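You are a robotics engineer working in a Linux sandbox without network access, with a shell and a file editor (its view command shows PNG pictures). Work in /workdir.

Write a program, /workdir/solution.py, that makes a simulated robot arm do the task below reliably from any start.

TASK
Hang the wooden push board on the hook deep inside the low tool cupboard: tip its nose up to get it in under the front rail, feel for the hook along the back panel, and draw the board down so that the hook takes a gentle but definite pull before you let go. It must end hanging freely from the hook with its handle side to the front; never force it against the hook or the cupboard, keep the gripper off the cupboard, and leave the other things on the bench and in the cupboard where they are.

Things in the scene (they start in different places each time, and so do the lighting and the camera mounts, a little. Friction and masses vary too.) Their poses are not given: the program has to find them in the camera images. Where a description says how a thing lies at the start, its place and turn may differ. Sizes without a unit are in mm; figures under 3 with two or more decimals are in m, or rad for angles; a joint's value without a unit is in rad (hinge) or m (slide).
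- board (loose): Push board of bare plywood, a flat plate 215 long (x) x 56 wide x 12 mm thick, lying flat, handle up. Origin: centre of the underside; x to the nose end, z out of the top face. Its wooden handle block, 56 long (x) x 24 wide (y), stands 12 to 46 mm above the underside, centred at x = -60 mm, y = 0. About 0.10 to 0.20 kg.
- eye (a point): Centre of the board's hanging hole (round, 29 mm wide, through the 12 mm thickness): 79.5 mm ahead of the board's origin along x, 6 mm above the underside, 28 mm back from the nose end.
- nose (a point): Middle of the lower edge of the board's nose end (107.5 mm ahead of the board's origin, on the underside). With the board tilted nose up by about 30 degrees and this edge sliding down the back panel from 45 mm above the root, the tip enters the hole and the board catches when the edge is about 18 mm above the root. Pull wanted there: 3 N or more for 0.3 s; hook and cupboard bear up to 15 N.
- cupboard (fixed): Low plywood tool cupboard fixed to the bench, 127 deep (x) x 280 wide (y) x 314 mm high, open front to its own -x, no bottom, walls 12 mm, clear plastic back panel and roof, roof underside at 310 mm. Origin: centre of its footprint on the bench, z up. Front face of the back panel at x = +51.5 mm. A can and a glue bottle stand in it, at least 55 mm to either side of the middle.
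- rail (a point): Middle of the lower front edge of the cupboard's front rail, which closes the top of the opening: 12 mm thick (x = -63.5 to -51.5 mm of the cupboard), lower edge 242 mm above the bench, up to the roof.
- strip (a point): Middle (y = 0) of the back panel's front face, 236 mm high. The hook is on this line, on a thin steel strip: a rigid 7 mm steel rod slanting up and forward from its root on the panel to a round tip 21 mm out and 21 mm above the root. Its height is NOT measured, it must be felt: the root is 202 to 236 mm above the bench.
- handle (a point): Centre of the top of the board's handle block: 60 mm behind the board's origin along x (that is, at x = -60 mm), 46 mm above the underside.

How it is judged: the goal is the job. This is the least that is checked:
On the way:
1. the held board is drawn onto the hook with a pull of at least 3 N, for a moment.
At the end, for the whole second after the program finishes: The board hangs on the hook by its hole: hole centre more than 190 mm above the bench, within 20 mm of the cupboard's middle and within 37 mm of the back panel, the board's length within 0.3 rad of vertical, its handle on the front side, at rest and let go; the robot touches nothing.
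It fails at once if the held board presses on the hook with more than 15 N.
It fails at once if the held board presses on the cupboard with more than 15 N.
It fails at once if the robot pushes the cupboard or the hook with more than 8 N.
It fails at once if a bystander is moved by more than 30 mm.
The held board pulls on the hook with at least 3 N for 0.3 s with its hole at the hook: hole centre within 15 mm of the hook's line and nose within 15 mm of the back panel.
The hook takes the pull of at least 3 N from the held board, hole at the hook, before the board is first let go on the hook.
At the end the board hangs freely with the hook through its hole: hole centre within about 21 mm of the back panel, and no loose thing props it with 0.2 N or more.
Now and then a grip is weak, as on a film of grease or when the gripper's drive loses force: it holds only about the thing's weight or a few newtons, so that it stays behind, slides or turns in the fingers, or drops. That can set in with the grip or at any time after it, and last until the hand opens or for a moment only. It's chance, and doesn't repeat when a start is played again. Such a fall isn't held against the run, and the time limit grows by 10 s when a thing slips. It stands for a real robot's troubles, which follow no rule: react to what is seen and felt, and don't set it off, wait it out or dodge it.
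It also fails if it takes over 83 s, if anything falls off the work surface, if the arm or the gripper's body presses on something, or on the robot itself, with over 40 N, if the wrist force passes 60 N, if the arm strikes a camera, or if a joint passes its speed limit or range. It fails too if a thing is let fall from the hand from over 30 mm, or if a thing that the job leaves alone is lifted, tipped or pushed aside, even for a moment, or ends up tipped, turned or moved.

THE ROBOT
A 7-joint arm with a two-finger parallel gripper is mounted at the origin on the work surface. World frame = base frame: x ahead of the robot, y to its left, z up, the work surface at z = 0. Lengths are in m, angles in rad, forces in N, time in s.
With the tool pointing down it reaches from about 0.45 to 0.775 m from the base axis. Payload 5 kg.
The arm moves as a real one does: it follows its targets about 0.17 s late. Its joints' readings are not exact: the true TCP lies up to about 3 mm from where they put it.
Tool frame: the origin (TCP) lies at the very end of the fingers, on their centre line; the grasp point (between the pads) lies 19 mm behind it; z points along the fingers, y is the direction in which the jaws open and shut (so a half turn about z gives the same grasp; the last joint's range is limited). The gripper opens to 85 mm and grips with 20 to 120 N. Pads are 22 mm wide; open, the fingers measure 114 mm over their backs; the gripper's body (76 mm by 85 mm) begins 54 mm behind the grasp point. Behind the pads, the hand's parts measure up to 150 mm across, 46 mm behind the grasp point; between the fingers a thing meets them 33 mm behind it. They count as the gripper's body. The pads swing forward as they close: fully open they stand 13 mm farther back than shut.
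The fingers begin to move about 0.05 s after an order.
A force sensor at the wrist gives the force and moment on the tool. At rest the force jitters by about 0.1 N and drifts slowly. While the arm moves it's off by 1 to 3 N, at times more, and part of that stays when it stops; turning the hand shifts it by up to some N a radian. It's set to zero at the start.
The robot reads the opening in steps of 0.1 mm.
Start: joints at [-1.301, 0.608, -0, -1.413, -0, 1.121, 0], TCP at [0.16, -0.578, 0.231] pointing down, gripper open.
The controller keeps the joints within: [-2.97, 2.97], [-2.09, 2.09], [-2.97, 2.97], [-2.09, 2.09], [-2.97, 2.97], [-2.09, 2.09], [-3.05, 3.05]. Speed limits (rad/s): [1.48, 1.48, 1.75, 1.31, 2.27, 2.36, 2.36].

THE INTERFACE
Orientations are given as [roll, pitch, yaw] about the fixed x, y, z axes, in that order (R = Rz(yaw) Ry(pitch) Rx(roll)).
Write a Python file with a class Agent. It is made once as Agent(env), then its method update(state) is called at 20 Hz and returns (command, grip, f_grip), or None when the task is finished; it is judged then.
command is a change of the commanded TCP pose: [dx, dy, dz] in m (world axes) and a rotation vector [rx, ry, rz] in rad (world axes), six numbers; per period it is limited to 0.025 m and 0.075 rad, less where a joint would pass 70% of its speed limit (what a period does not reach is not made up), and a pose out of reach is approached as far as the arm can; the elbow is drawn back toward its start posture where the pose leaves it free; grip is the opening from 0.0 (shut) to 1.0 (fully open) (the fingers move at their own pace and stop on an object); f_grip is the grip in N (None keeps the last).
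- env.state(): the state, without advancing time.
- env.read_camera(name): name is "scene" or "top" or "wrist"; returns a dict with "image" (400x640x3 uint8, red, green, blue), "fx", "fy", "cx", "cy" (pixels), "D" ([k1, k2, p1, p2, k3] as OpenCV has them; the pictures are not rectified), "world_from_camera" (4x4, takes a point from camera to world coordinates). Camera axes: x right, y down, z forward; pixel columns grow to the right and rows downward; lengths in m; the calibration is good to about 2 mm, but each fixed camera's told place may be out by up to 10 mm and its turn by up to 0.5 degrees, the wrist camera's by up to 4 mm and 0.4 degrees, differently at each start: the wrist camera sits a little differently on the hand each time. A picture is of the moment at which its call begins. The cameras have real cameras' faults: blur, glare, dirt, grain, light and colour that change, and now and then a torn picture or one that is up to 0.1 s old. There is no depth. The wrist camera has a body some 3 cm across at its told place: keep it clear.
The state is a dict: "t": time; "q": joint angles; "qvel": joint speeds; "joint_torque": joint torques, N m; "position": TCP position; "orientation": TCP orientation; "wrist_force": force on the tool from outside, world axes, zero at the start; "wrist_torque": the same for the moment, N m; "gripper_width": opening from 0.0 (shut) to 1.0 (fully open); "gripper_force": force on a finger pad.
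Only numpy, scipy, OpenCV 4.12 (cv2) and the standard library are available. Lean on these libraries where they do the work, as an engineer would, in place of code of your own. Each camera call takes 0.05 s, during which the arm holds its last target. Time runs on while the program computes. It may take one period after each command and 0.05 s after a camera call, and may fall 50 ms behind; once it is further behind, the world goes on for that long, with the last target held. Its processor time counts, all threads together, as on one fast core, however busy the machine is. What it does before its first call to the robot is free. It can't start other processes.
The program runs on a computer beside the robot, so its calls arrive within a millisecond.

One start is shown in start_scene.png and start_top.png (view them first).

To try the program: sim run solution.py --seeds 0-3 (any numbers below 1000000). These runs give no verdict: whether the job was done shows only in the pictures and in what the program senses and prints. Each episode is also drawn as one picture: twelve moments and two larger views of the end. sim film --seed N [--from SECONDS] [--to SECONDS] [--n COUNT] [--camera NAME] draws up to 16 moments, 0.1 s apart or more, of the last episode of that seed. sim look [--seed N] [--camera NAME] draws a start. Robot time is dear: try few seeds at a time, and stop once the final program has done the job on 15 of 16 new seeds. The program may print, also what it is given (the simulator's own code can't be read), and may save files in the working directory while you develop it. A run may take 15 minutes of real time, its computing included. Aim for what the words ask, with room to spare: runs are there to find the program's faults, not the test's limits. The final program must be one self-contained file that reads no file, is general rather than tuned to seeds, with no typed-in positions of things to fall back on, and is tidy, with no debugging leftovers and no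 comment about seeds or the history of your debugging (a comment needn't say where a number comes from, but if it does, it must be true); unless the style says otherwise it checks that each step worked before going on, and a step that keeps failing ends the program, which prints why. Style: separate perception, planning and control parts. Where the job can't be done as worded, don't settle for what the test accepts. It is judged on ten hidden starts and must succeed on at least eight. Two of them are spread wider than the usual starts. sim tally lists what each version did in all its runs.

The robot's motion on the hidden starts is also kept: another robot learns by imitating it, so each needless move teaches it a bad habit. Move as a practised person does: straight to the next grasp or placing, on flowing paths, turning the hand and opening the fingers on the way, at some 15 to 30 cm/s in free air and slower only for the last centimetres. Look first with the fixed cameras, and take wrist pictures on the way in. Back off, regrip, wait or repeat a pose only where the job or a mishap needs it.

View /workdir/start_scene.png

View /workdir/start_top.png

```bash
cd /workdir; ls -la; sim --help; sim run --help; sim look --help; sim film --help; nproc; python3 -c "import cv2,scipy,sys;print(cv2.__version__,scipy.__version__,sys.version)"; python3 -c "import matplotlib"
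```

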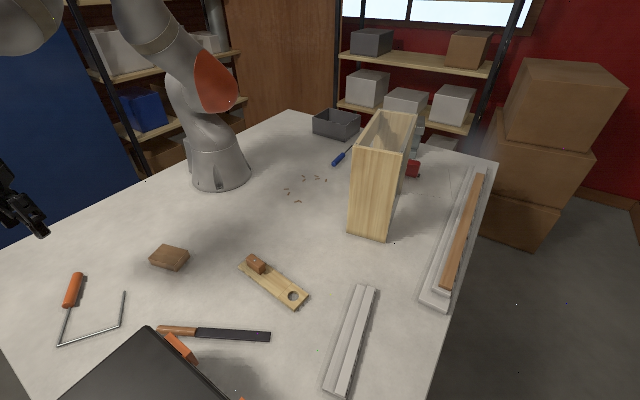

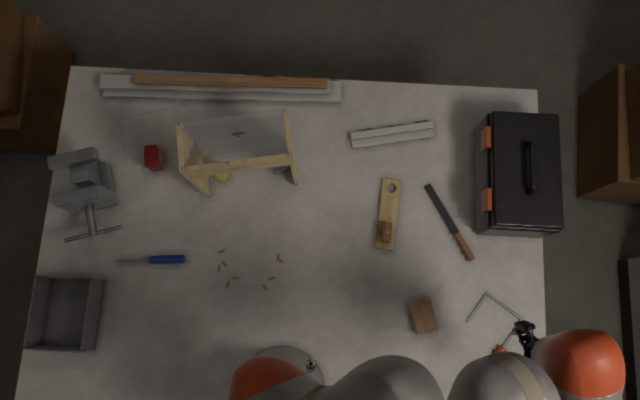

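```text
total 536
drwxr-xr-x  3 agent agent   4096 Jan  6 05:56 .
drwxr-xr-x 23 root  root    4096 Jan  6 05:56 ..
drwxr-xr-x  2 agent agent   4096 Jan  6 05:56 pics
-rw-r--r--  1 agent agent 322701 Jan  1  1970 start_scene.png
-rw-r--r--  1 agent agent 209730 Jan  1  1970 start_top.png
usage: sim [-h] {run,look,film,tally} ...

positional arguments:
  {run,look,film,tally}

options:
  -h, --help            show this help message and exit
usage: sim run [-h] [--seeds SEEDS] [--film] program

positional arguments:
  program

options:
  -h, --help     show this help message and exit
  --seeds SEEDS
  --film
usage: sim look [-h] [--seed SEED] [--camera CAMERA]

options:
  -h, --help       show this help message and exit
  --seed SEED
  --camera CAMERA
usage: sim film [-h] [--seed SEED] [--from START] [--to STOP] [--n N]
                [--camera CAMERA]

options:
  -h, --help       show this help message and exit
  --seed SEED
  --from START
  --to STOP
  --n N
  --camera CAMERA
4
4.12.0 1.16.1 3.13.15 (main, Aug  5 2026, 12:25:43) [GCC 15.3.0]
Traceback (most recent call last):
  File "<string>", line 1, in <module>
    import matplotlib
ModuleNotFoundError: No module named 'matplotlib'
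```

```bash
cd /workdir; mkdir -p d; cat > cap.py <<'E'
import numpy as np, pickle, os, cv2, glob
class Agent:
    def __init__(s, env):
        s.env=env
        n=len(glob.glob('d/s*.pkl'))
        d={c:env.read_camera(c) for c in ('scene','top','wrist')}
        d['state']=env.state()
        pickle.dump(d,open(f'd/s{n}.pkl','wb'))
        if n==0:
            np.set_printoptions(precision=4,suppress=True)
            for c in ('scene','top','wrist'): print(c,{k:v for k,v in d[c].items() if k!='image'})
            print(d['state'])
    def update(s,st): return None
E
sim run cap.py --seeds 0-11; ls d pics
```

```text
seed 0: ran (1.45 s)
  peaks (forces smoothed over 0.04 s; joint_speed as a share of its limit): {'wrist_N': 0.03, 'joint_speed': 0.0}
  printed:
    scene {'fx': 280.5925925925926, 'fy': 280.5925925925926, 'cx': 319.5, 'cy': 199.5, 'D': array([ 0.003 , -0.0001,  0.    ,  0.    ,  0.    ]), 'world_from_camera': array([[ 0.8312,  0.3353, -0.4436,  0.8753],
           [ 0.556 , -0.4954,  0.6674, -0.6343],
           [ 0.0041, -0.8013, -0.5982,  0.6414],
           [ 0.    ,  0.    ,  0.    ,  1.    ]])}
    top {'fx': 504.72222222222223, 'fy': 504.2555555555556, 'cx': 320.1333333333333, 'cy': 194.96666666666664, 'D': array([0., 0., 0., 0., 0.]), 'world_from_camera': array([[ 0.0173, -0.977 ,  0.2123,  0.2271],
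           [-0.9998, -0.0177,  0.0005, -0.0877],
           [ 0.0033, -0.2123, -0.9772,  1.5186],
           [ 0.    ,  0.    ,  0.    ,  1.    ]])}
    wrist {'fx': 223.26666666666665, 'fy': 239.26666666666665, 'cx': 319.59999999999997, 'cy': 197.9333333333333, 'D': array([0., 0., 0., 0., 0.]), 'world_from_camera': array([[-0.9638, -0.2563, -0.0741,  0.187 ],
           [-0.2668,  0.9258,  0.2679, -0.644 ],
           [-0.0001,  0.2779, -0.9606,  0.3739],
           [ 0.    ,  0.    ,  0.    ,  1.    ]])}
    {'t': 0.15, 'q': array([-1.301 ,  0.6078,  0.    , -1.4132, -0.    ,  1.1206,  0.    ]), 'qvel': array([-0.0006,  0.0003,  0.0004,  0.0002,  0.0011,  0.0021, -0.0003]), 'joint_torque': array([  0.0012, -58.2869,  -0.5767,  23.8662,  -0.6543,  -0.0065,
            -0.0088]), 'position': array([ 0.1599, -0.5783,  0.2313]), 'orientation': array([-3.1416,  0.    , -1.301 ]), 'wrist_force': array([-0.0073,  0.0759, -0.0554]), 'wrist_torque': array([ 0.0023, -0.0117, -0.0039]), 'gripper_force': 0.0, 'gripper_width': 1.0000819672131147}
seed 1: ran (1.45 s)
  peaks (forces smoothed over 0.04 s; joint_speed as a share of its limit): {'wrist_N': 0.03, 'joint_speed': 0.0}
  printed:
    scene {'fx': 280.5925925925926, 'fy': 280.5925925925926, 'cx': 319.5, 'cy': 199.5, 'D': array([ 0.003 , -0.0001,  0.    ,  0.    ,  0.    ]), 'world_from_camera': array([[ 0.8552,  0.3189, -0.4086,  0.8611],
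           [ 0.5182, -0.5464,  0.658 , -0.6123],
           [-0.0134, -0.7744, -0.6326,  0.638 ],
           [ 0.    ,  0.    ,  0.    ,  1.    ]])}
    top {'fx': 504.72222222222223, 'fy': 504.2555555555556, 'cx': 320.1333333333333, 'cy': 194.96666666666664, 'D': array([0., 0., 0., 0., 0.]), 'world_from_camera': array([[-0.0924, -0.9715,  0.2183,  0.2215],
           [-0.9957,  0.091 , -0.0164, -0.0655],
           [-0.004 , -0.2188, -0.9758,  1.4973],
           [ 0.    ,  0.    ,  0.    ,  1.    ]])}
    wrist {'fx': 223.26666666666665, 'fy': 239.26666666666665, 'cx': 319.59999999999997, 'cy': 197.9333333333333, 'D': array([0., 0., 0., 0., 0.]), 'world_from_camera': array([[-0.9638, -0.2563, -0.0741,  0.187 ],
           [-0.2668,  0.9258,  0.2679, -0.644 ],
           [-0.0001,  0.2779, -0.9606,  0.3739],
           [ 0.    ,  0.    ,  0.    ,  1.    ]])}
    {'t': 0.15, 'q': array([-1.301 ,  0.6078, -0.    , -1.4132, -0.    ,  1.1206,  0.    ]), 'qvel': array([-0.    , -0.0005, -0.0004,  0.0009, -0.0004,  0.0013,  0.0005]), 'joint_torque': array([  0.0016, -58.284 ,  -0.5668,  23.856 ,  -0.6483,  -0.0065,
            -0.0015]), 'position': array([ 0.1599, -0.5783,  0.2313]), 'orientation': array([ 3.1415, -0.    , -1.301 ]), 'wrist_force': array([ 0.084 , -0.0136,  0.0127]), 'wrist_torque': array([-0.0058,  0.0058, -0.0121]), 'gripper_force': 0.0, 'gripper_width': 1.0000819672131147}
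seed 2: ran (1.45 s)
  peaks (forces smoothed over 0.04 s; joint_speed as a share of its limit): {'wrist_N': 0.03, 'joint_speed': 0.0}
  printed:
    scene {'fx': 280.5925925925926, 'fy': 280.5925925925926, 'cx': 319.5, 'cy': 199.5, 'D': array([ 0.003 , -0.0001,  0.    ,  0.    ,  0.    ]), 'world_from_camera': array([[ 0.8524,  0.3203, -0.4133,  0.8465],
           [ 0.5226, -0.5007,  0.69  , -0.6048],
           [ 0.0141, -0.8042, -0.5942,  0.632 ],
           [ 0.    ,  0.    ,  0.    ,  1.    ]])}
    top {'fx': 504.72222222222223, 'fy': 504.2555555555556, 'cx': 320.1333333333333, 'cy': 194.96666666666664, 'D': array([0., 0., 0., 0., 0.]), 'world_from_camera': array([[ 0.1151, -0.9696,  0.2158,  0.2229],
           [-0.9934, -0.1121,  0.0263, -0.0961],
           [-0.0013, -0.2174, -0.9761,  1.503 ],
           [ 0.    ,  0.    ,  0.    ,  1.    ]])}
    wrist {'fx': 223.26666666666665, 'fy': 239.26666666666665, 'cx': 319.59999999999997, 'cy': 197.9333333333333, 'D': array([0., 0., 0., 0., 0.]), 'world_from_camera': array([[-0.9638, -0.2563, -0.0741,  0.187 ],
           [-0.2668,  0.9258,  0.2679, -0.644 ],
           [-0.0001,  0.2779, -0.9606,  0.3739],
           [ 0.    ,  0.    ,  0.    ,  1.    ]])}
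    {'t': 0.15, 'q': array([-1.301 ,  0.6078,  0.    , -1.4132, -0.    ,  1.1206, -0.    ]), 'qvel': array([ 0.0006,  0.0001,  0.0008,  0.0003, -0.0003,  0.0007,  0.    ]), 'joint_torque': array([ -0.0038, -58.2878,  -0.5805,  23.8594,  -0.6495,  -0.0084,
             0.0073]), 'position': array([ 0.1599, -0.5783,  0.2313]), 'orientation': array([ 3.1416,  0.0001, -1.301 ]), 'wrist_force': array([-0.049 ,  0.0049,  0.0433]), 'wrist_torque': array([ 0.0032, -0.0063,  0.0012]), 'gripper_force': 0.0, 'gripper_width': 1.0000819672131147}
seed 3: ran (1.45 s)
  peaks (forces smoothed over 0.04 s; joint_speed as a share of its limit): {'wrist_N': 0.03, 'joint_speed': 0.0}
  printed:
    scene {'fx': 280.5925925925926, 'fy': 280.5925925925926, 'cx': 319.5, 'cy': 199.5, 'D': array([ 0.003 , -0.0001,  0.    ,  0.    ,  0.    ]), 'world_from_camera': array([[ 0.8382,  0.3263, -0.437 ,  0.8648],
           [ 0.5454, -0.505 ,  0.669 , -0.6041],
           [-0.0024, -0.7991, -0.6012,  0.6329],
           [ 0.    ,  0.    ,  0.    ,  1.    ]])}
    top {'fx': 504.72222222222223, 'fy': 504.2555555555556, 'cx': 320.1333333333333, 'cy': 194.96666666666664, 'D': array([0., 0., 0., 0., 0.]), 'world_from_camera': array([[ 0.0149, -0.9837,  0.1791,  0.2513],
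           [-0.9999, -0.0147,  0.0023, -0.0994],
           [ 0.0004, -0.1792, -0.9838,  1.5351],
           [ 0.    ,  0.    ,  0.    ,  1.    ]])}
    wrist {'fx': 223.26666666666665, 'fy': 239.26666666666665, 'cx': 319.59999999999997, 'cy': 197.9333333333333, 'D': array([0., 0., 0., 0., 0.]), 'world_from_camera': array([[-0.9638, -0.2563, -0.0741,  0.187 ],
           [-0.2668,  0.9258,  0.2679, -0.644 ],
           [-0.0001,  0.2779, -0.9606,  0.3739],
           [ 0.    ,  0.    ,  0.    ,  1.    ]])}
    {'t': 0.15, 'q': array([-1.301 ,  0.6078,  0.    , -1.4132,  0.    ,  1.1206, -0.    ]), 'qvel': array([ 0.0004,  0.0002,  0.001 , -0.0001, -0.0003,  0.0011,  0.0002]), 'joint_torque': array([ -0.0067, -58.2846,  -0.5709,  23.8558,  -0.6606,  -0.0009,
            -0.0069]), 'position': array([ 0.1599, -0.5783,  0.2313]), 'orientation': array([-3.1416,  0.    , -1.301 ]), 'wrist_force': array([ 0.0395, -0.055 , -0.0836]), 'wrist_torque': array([ 0.0235,  0.0156, -0.0079]), 'gripper_force': 0.0, 'gripper_width': 1.0000819672131147}
seed 4: ran (1.45 s)
  peaks (forces smoothed over 0.04 s; joint_speed as a share of its limit): {'wrist_N': 0.03, 'joint_speed': 0.0}
seed 5: ran (1.45 s)
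  peaks (forces smoothed over 0.04 s; joint_speed as a share of its limit): {'wrist_N': 0.03, 'joint_speed': 0.0}
seed 6: ran (1.45 s)
  peaks (forces smoothed over 0.04 s; joint_speed as a share of its limit): {'wrist_N': 0.03, 'joint_speed': 0.0}
seed 7: ran (1.45 s)
  peaks (forces smoothed over 0.04 s; joint_speed as a share of its limit): {'wrist_N': 0.03, 'joint_speed': 0.0}
seed 8: ran (1.45 s)
  peaks (forces smoothed over 0.04 s; joint_speed as a share of its limit): {'wrist_N': 0.03, 'joint_speed': 0.0}
seed 9: ran (1.45 s)
  peaks (forces smoothed over 0.04 s; joint_speed as a share of its limit): {'wrist_N': 0.03, 'joint_speed': 0.0}
seed 10: ran (1.45 s)
  peaks (forces smoothed over 0.04 s; joint_speed as a share of its limit): {'wrist_N': 0.03, 'joint_speed': 0.0}
seed 11: ran (1.45 s)
  peaks (forces smoothed over 0.04 s; joint_speed as a share of its limit): {'wrist_N': 0.03, 'joint_speed': 0.0}
12 run
d:
s0.pkl
s1.pkl
s2.pkl

pics:
```

```bash
cd /workdir; rm d/*; cat > cap.py <<'E'
import numpy as np, pickle
class Agent:
    def __init__(s, env):
        d={c:env.read_camera(c) for c in ('scene','top','wrist')}
        d['state']=env.state()
        n=int(d['top']['world_from_camera'][0,3]*1e6)
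        pickle.dump(d,open(f'd/s{n}.pkl','wb')); print(n)
    def update(s,st): return None
E
sim run cap.py --seeds 0-15 | grep -v peaks; ls d pics
cat > mont.py <<'E'
import pickle,glob,cv2,numpy as np
fs=sorted(glob.glob('d/s*.pkl'))
for c in ('top','scene'):
  ims=[pickle.load(open(f,'rb'))[c]['image'][...,::-1] for f in fs]
  for k in range(2):
    cv2.imwrite(f'm_{c}{k}.png',np.vstack([np.hstack(ims[k*8+i*2:k*8+i*2+2]) for i in range(4)]))
cv2.imwrite('w.png',pickle.load(open(fs[0],'rb'))['wrist']['image'][...,::-1])
E
python3 mont.py
```

```text
seed 0: ran (1.45 s)
  printed:
    227113
seed 1: ran (1.45 s)
  printed:
    221526
seed 2: ran (1.45 s)
  printed:
    222851
seed 3: ran (1.45 s)
  printed:
    251291
seed 4: ran (1.45 s)
  printed:
    239036
seed 5: ran (1.45 s)
  printed:
    227442
seed 6: ran (1.45 s)
  printed:
    217484
seed 7: ran (1.45 s)
  printed:
    205382
seed 8: ran (1.45 s)
  printed:
    223486
seed 9: ran (1.45 s)
  printed:
    240874
seed 10: ran (1.45 s)
  printed:
    220254
seed 11: ran (1.45 s)
  printed:
    232773
seed 12: ran (1.45 s)
  printed:
    229808
seed 13: ran (1.45 s)
  printed:
    247624
seed 14: ran (1.45 s)
  printed:
    252235
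seed 15: ran (1.45 s)
  printed:
    255484
16 run
d:
s205382.pkl
s217484.pkl
s220254.pkl
s221526.pkl
s222851.pkl
s223486.pkl
s227113.pkl
s227442.pkl
s229808.pkl
s232773.pkl
s239036.pkl
s240874.pkl
s247624.pkl
s251291.pkl
s252235.pkl
s255484.pkl

pics:
```

View /workdir/m_top0.png

View /workdir/m_top1.png

View /workdir/m_scene0.png

View /workdir/m_scene1.png

View /workdir/w.png

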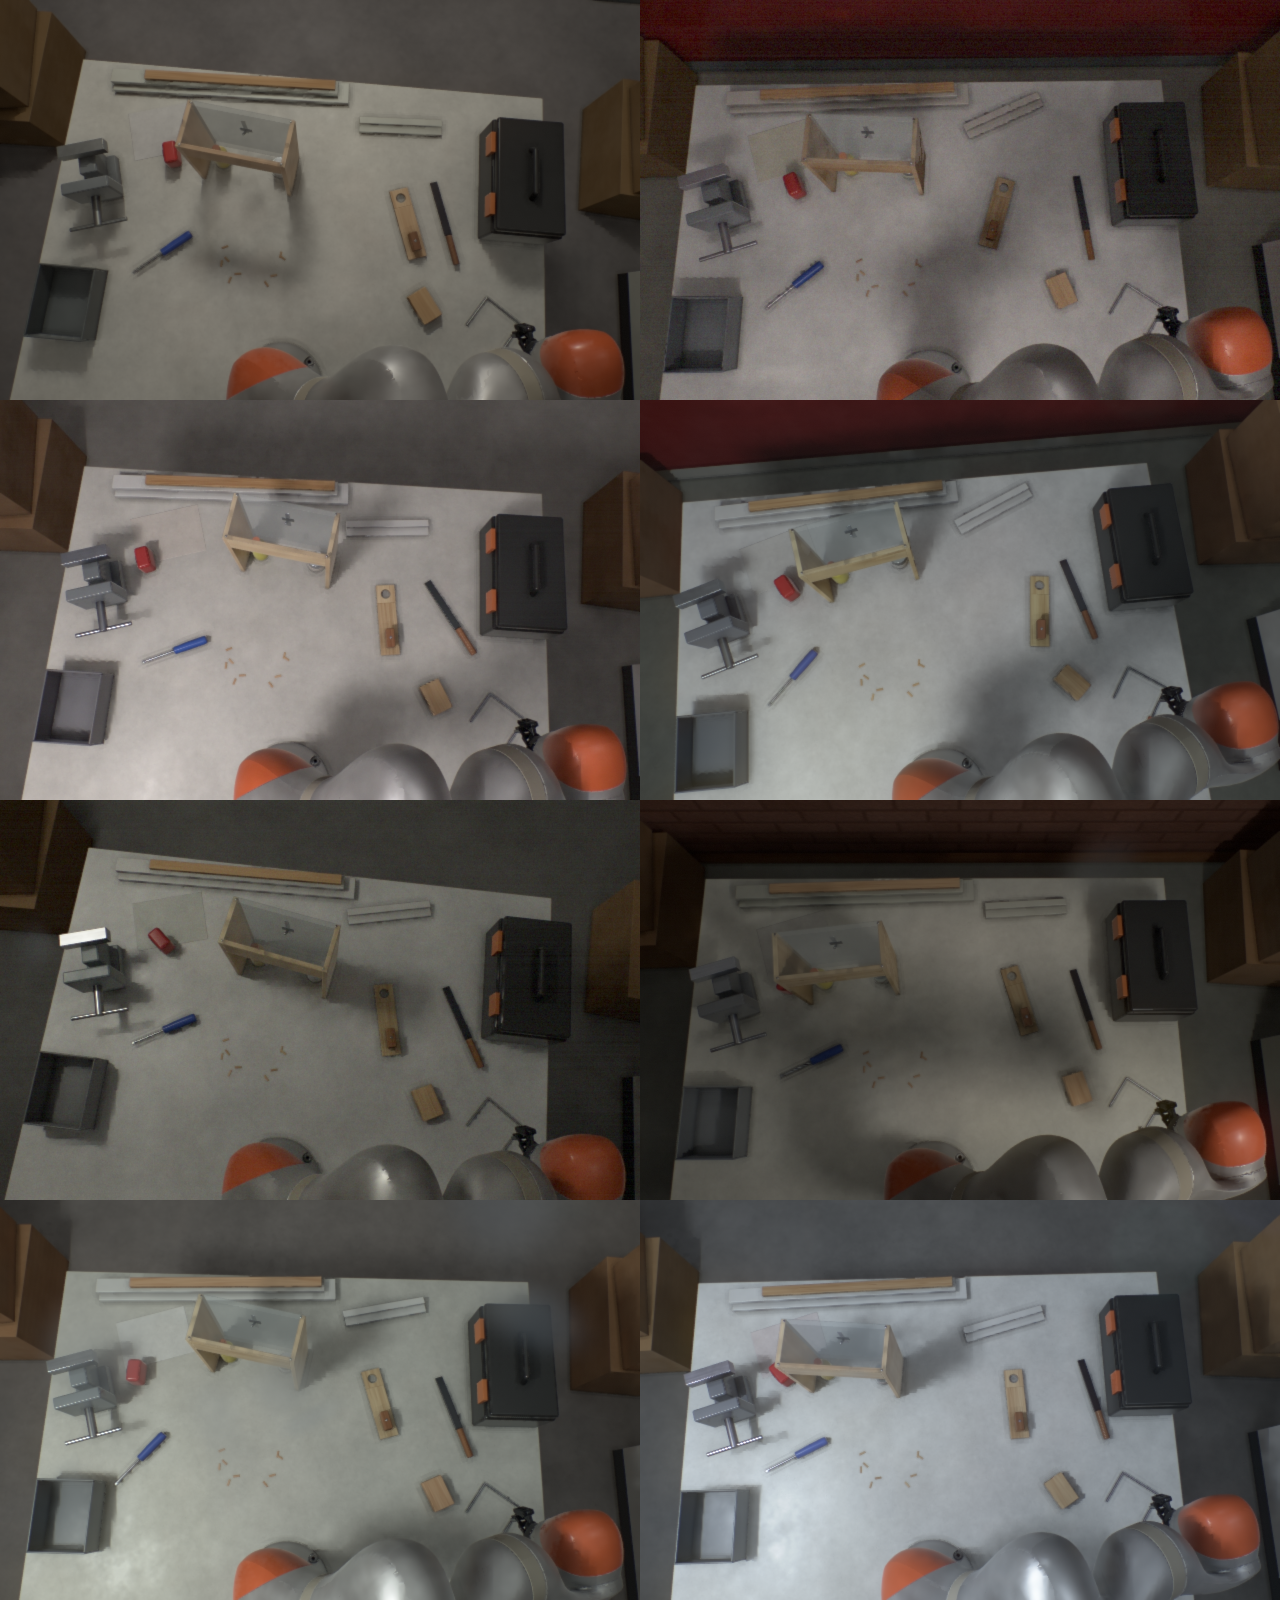

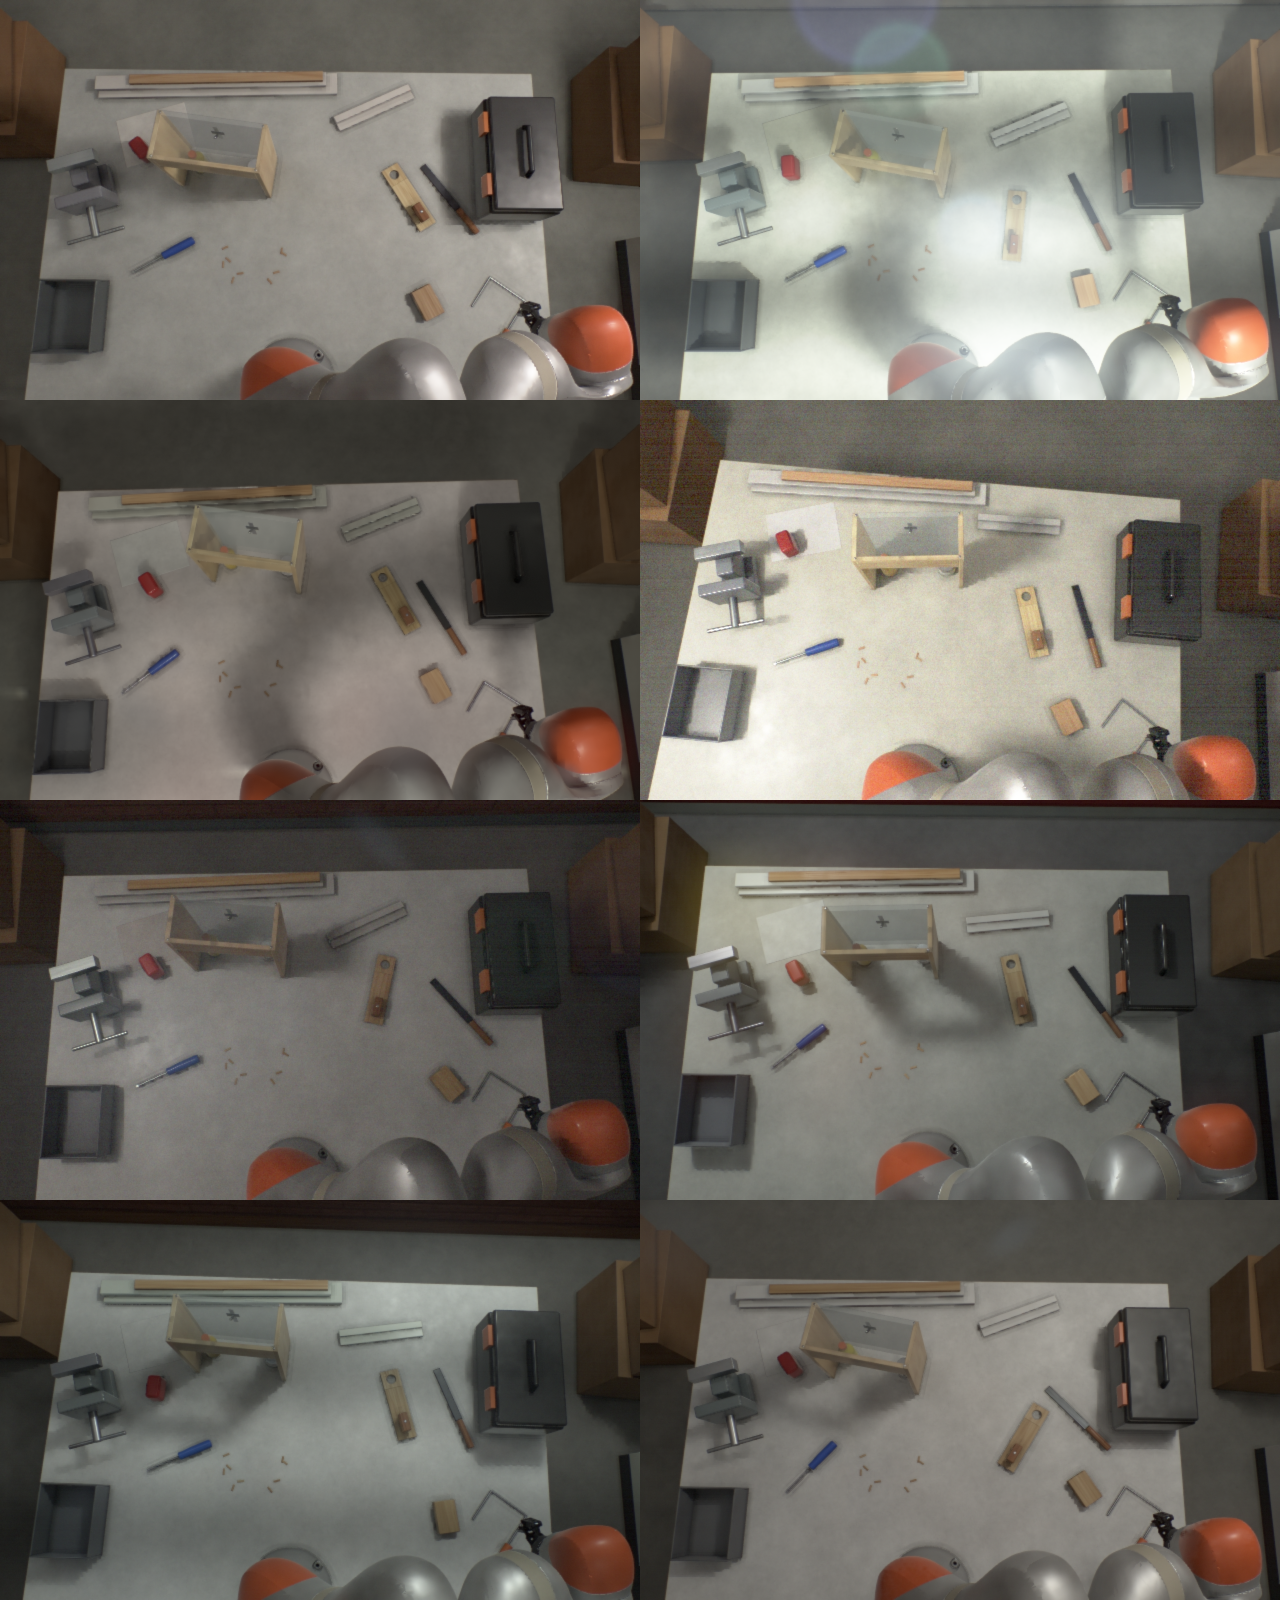

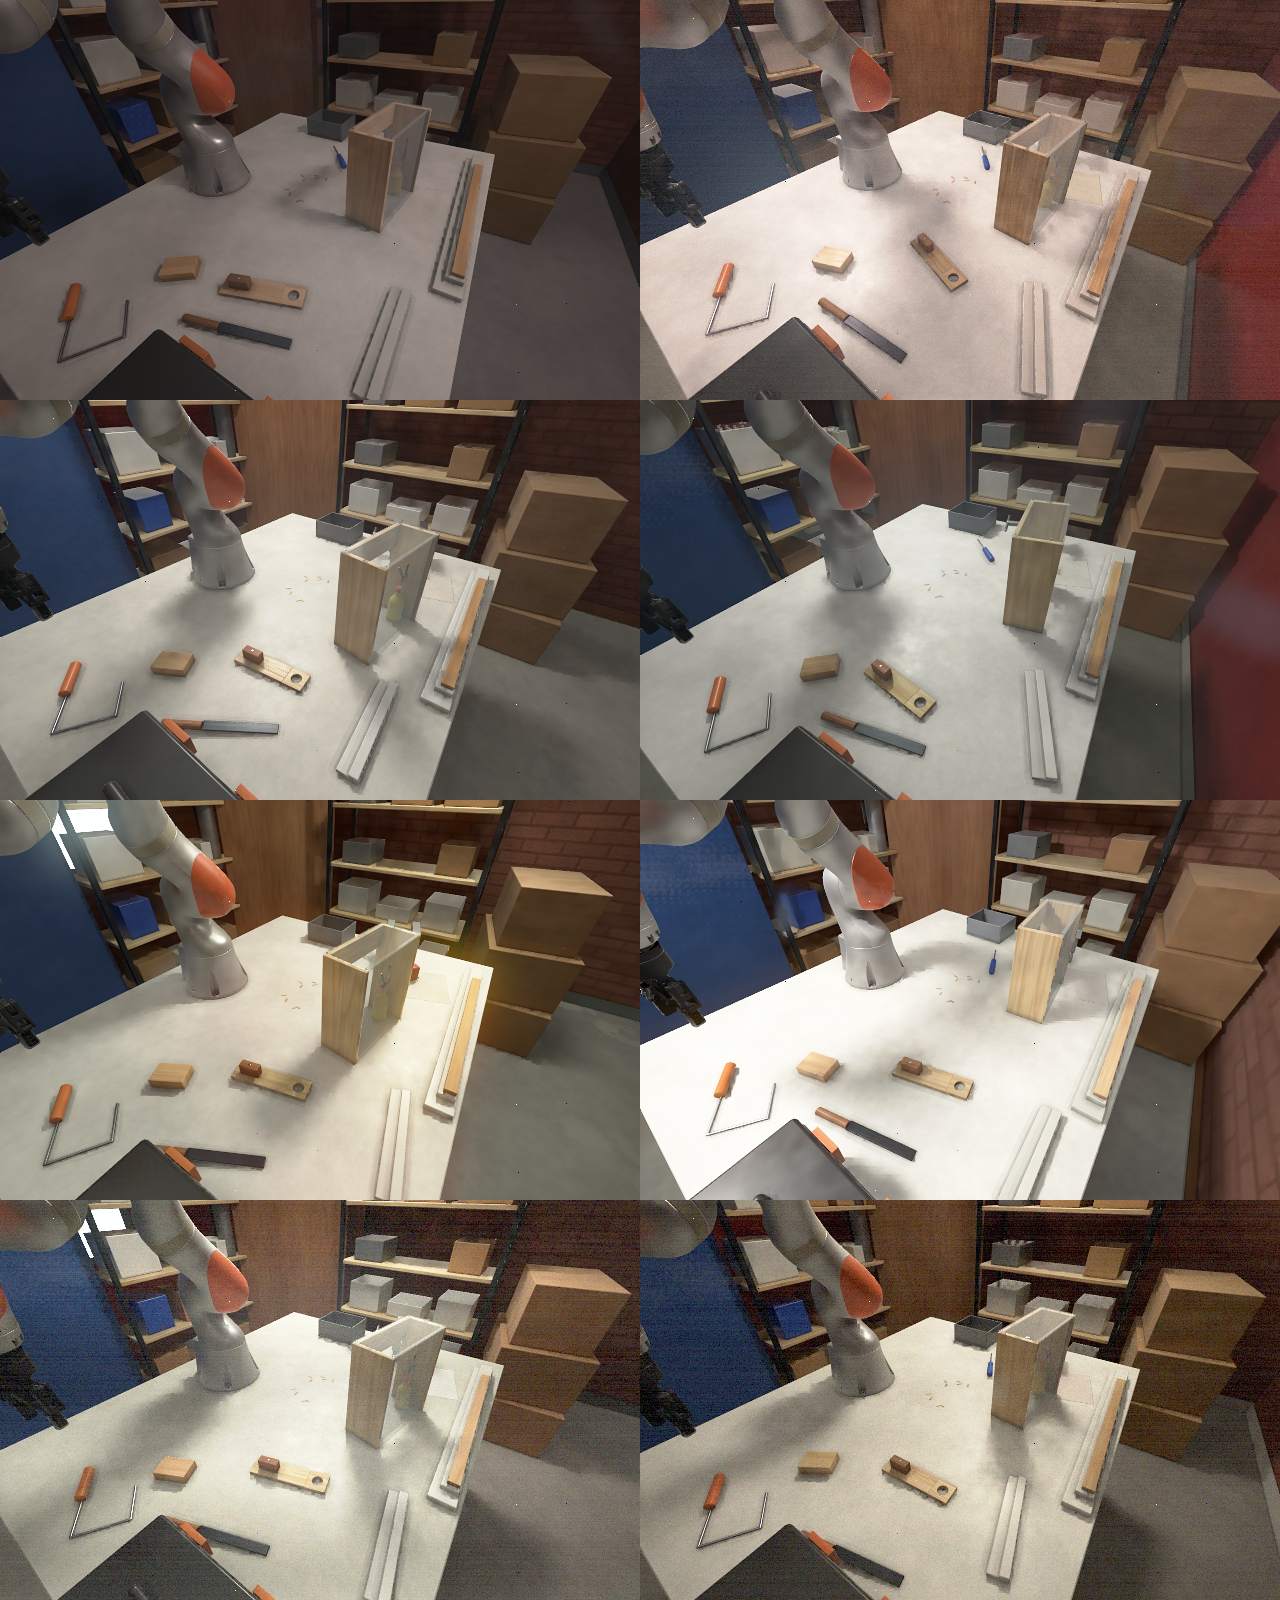

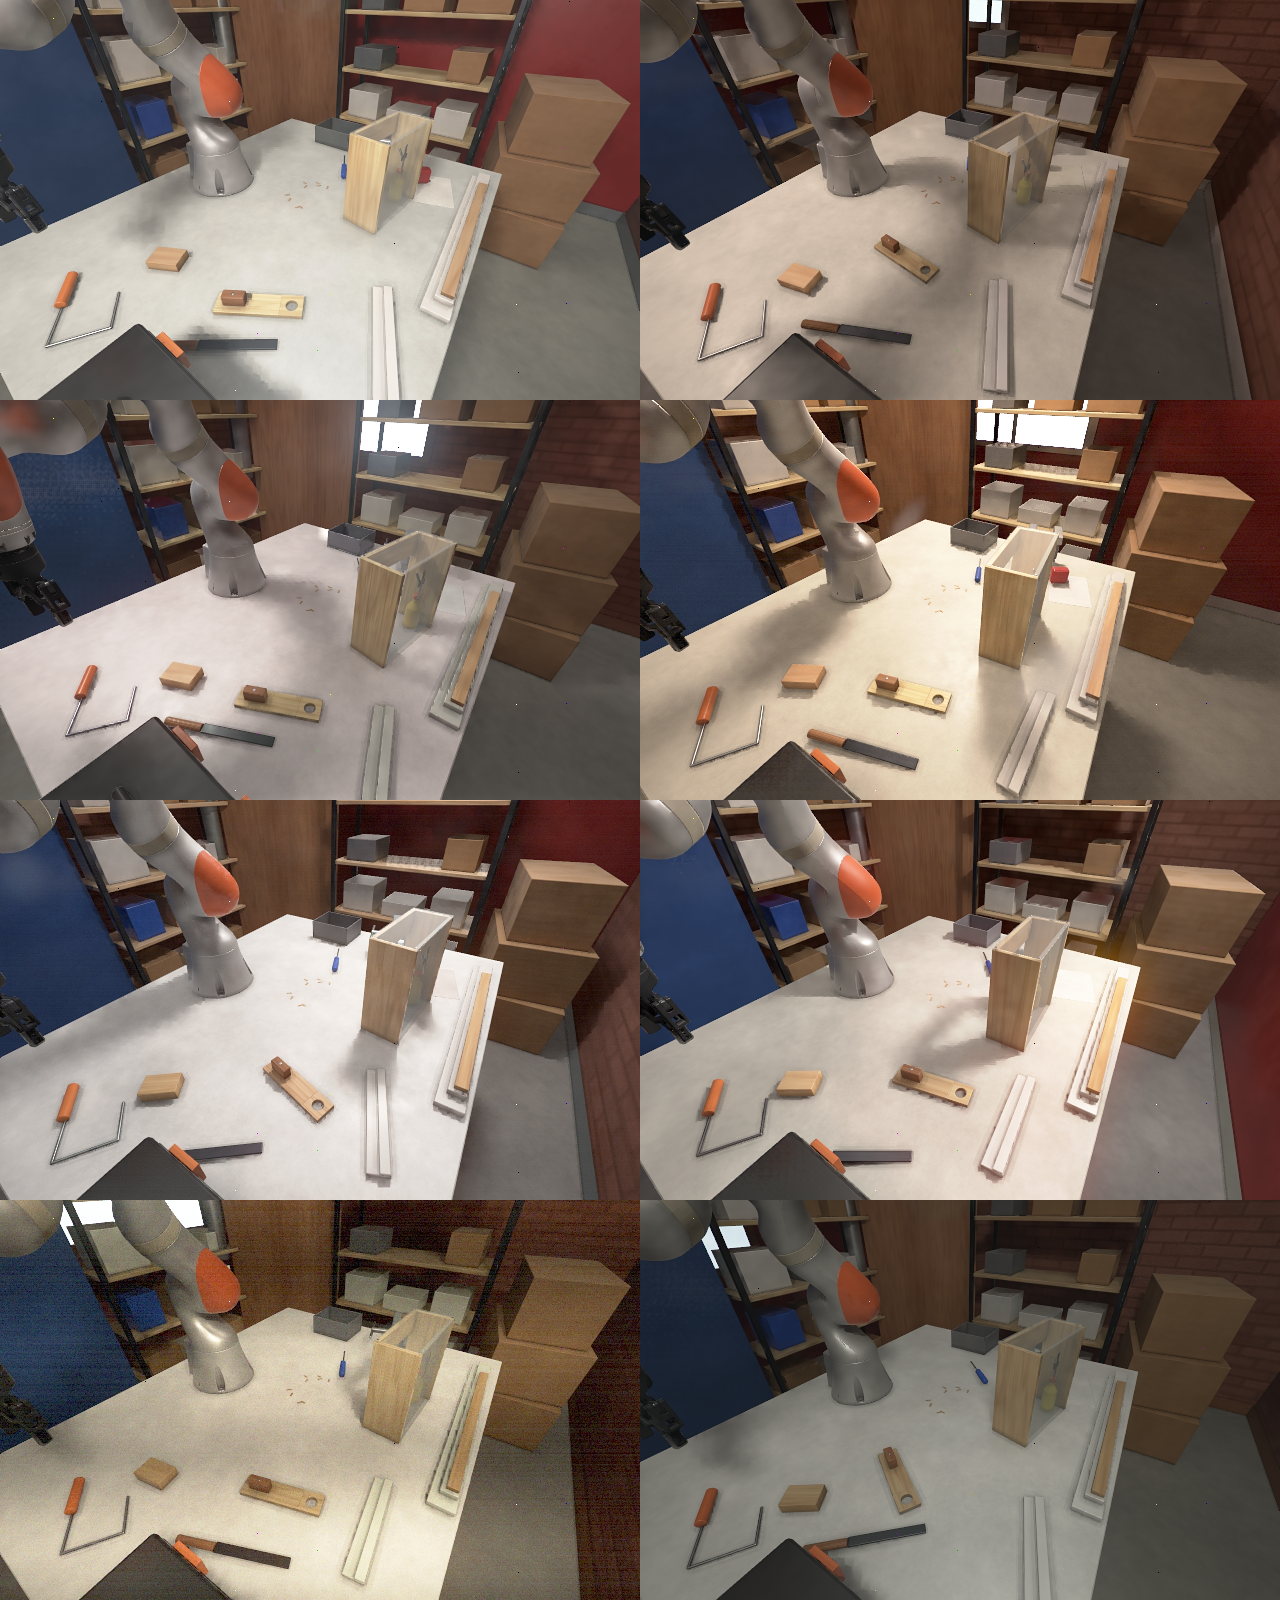

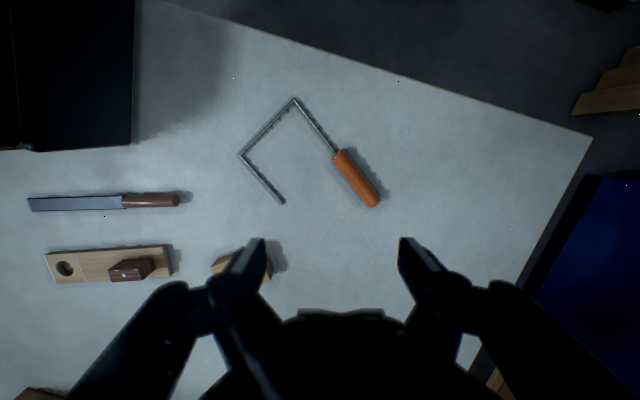

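```bash
cd /workdir; cat > z.py <<'E'
import pickle,glob,cv2,numpy as np
fs=sorted(glob.glob('d/s*.pkl'))
rows=[]
for i in (2,8,11):
    d=pickle.load(open(fs[i],'rb'))
    a=d['top']['image'][80:280,130:450,::-1]; b=d['scene']['image'][100:330,200:460,::-1]
    a=cv2.resize(a,(960,600),interpolation=cv2.INTER_CUBIC); b=cv2.resize(b,(678,600),interpolation=cv2.INTER_CUBIC)
    rows.append(np.hstack([a,b]))
cv2.imwrite('z.png',np.vstack(rows))
E
python3 z.py
```

View /workdir/z.png

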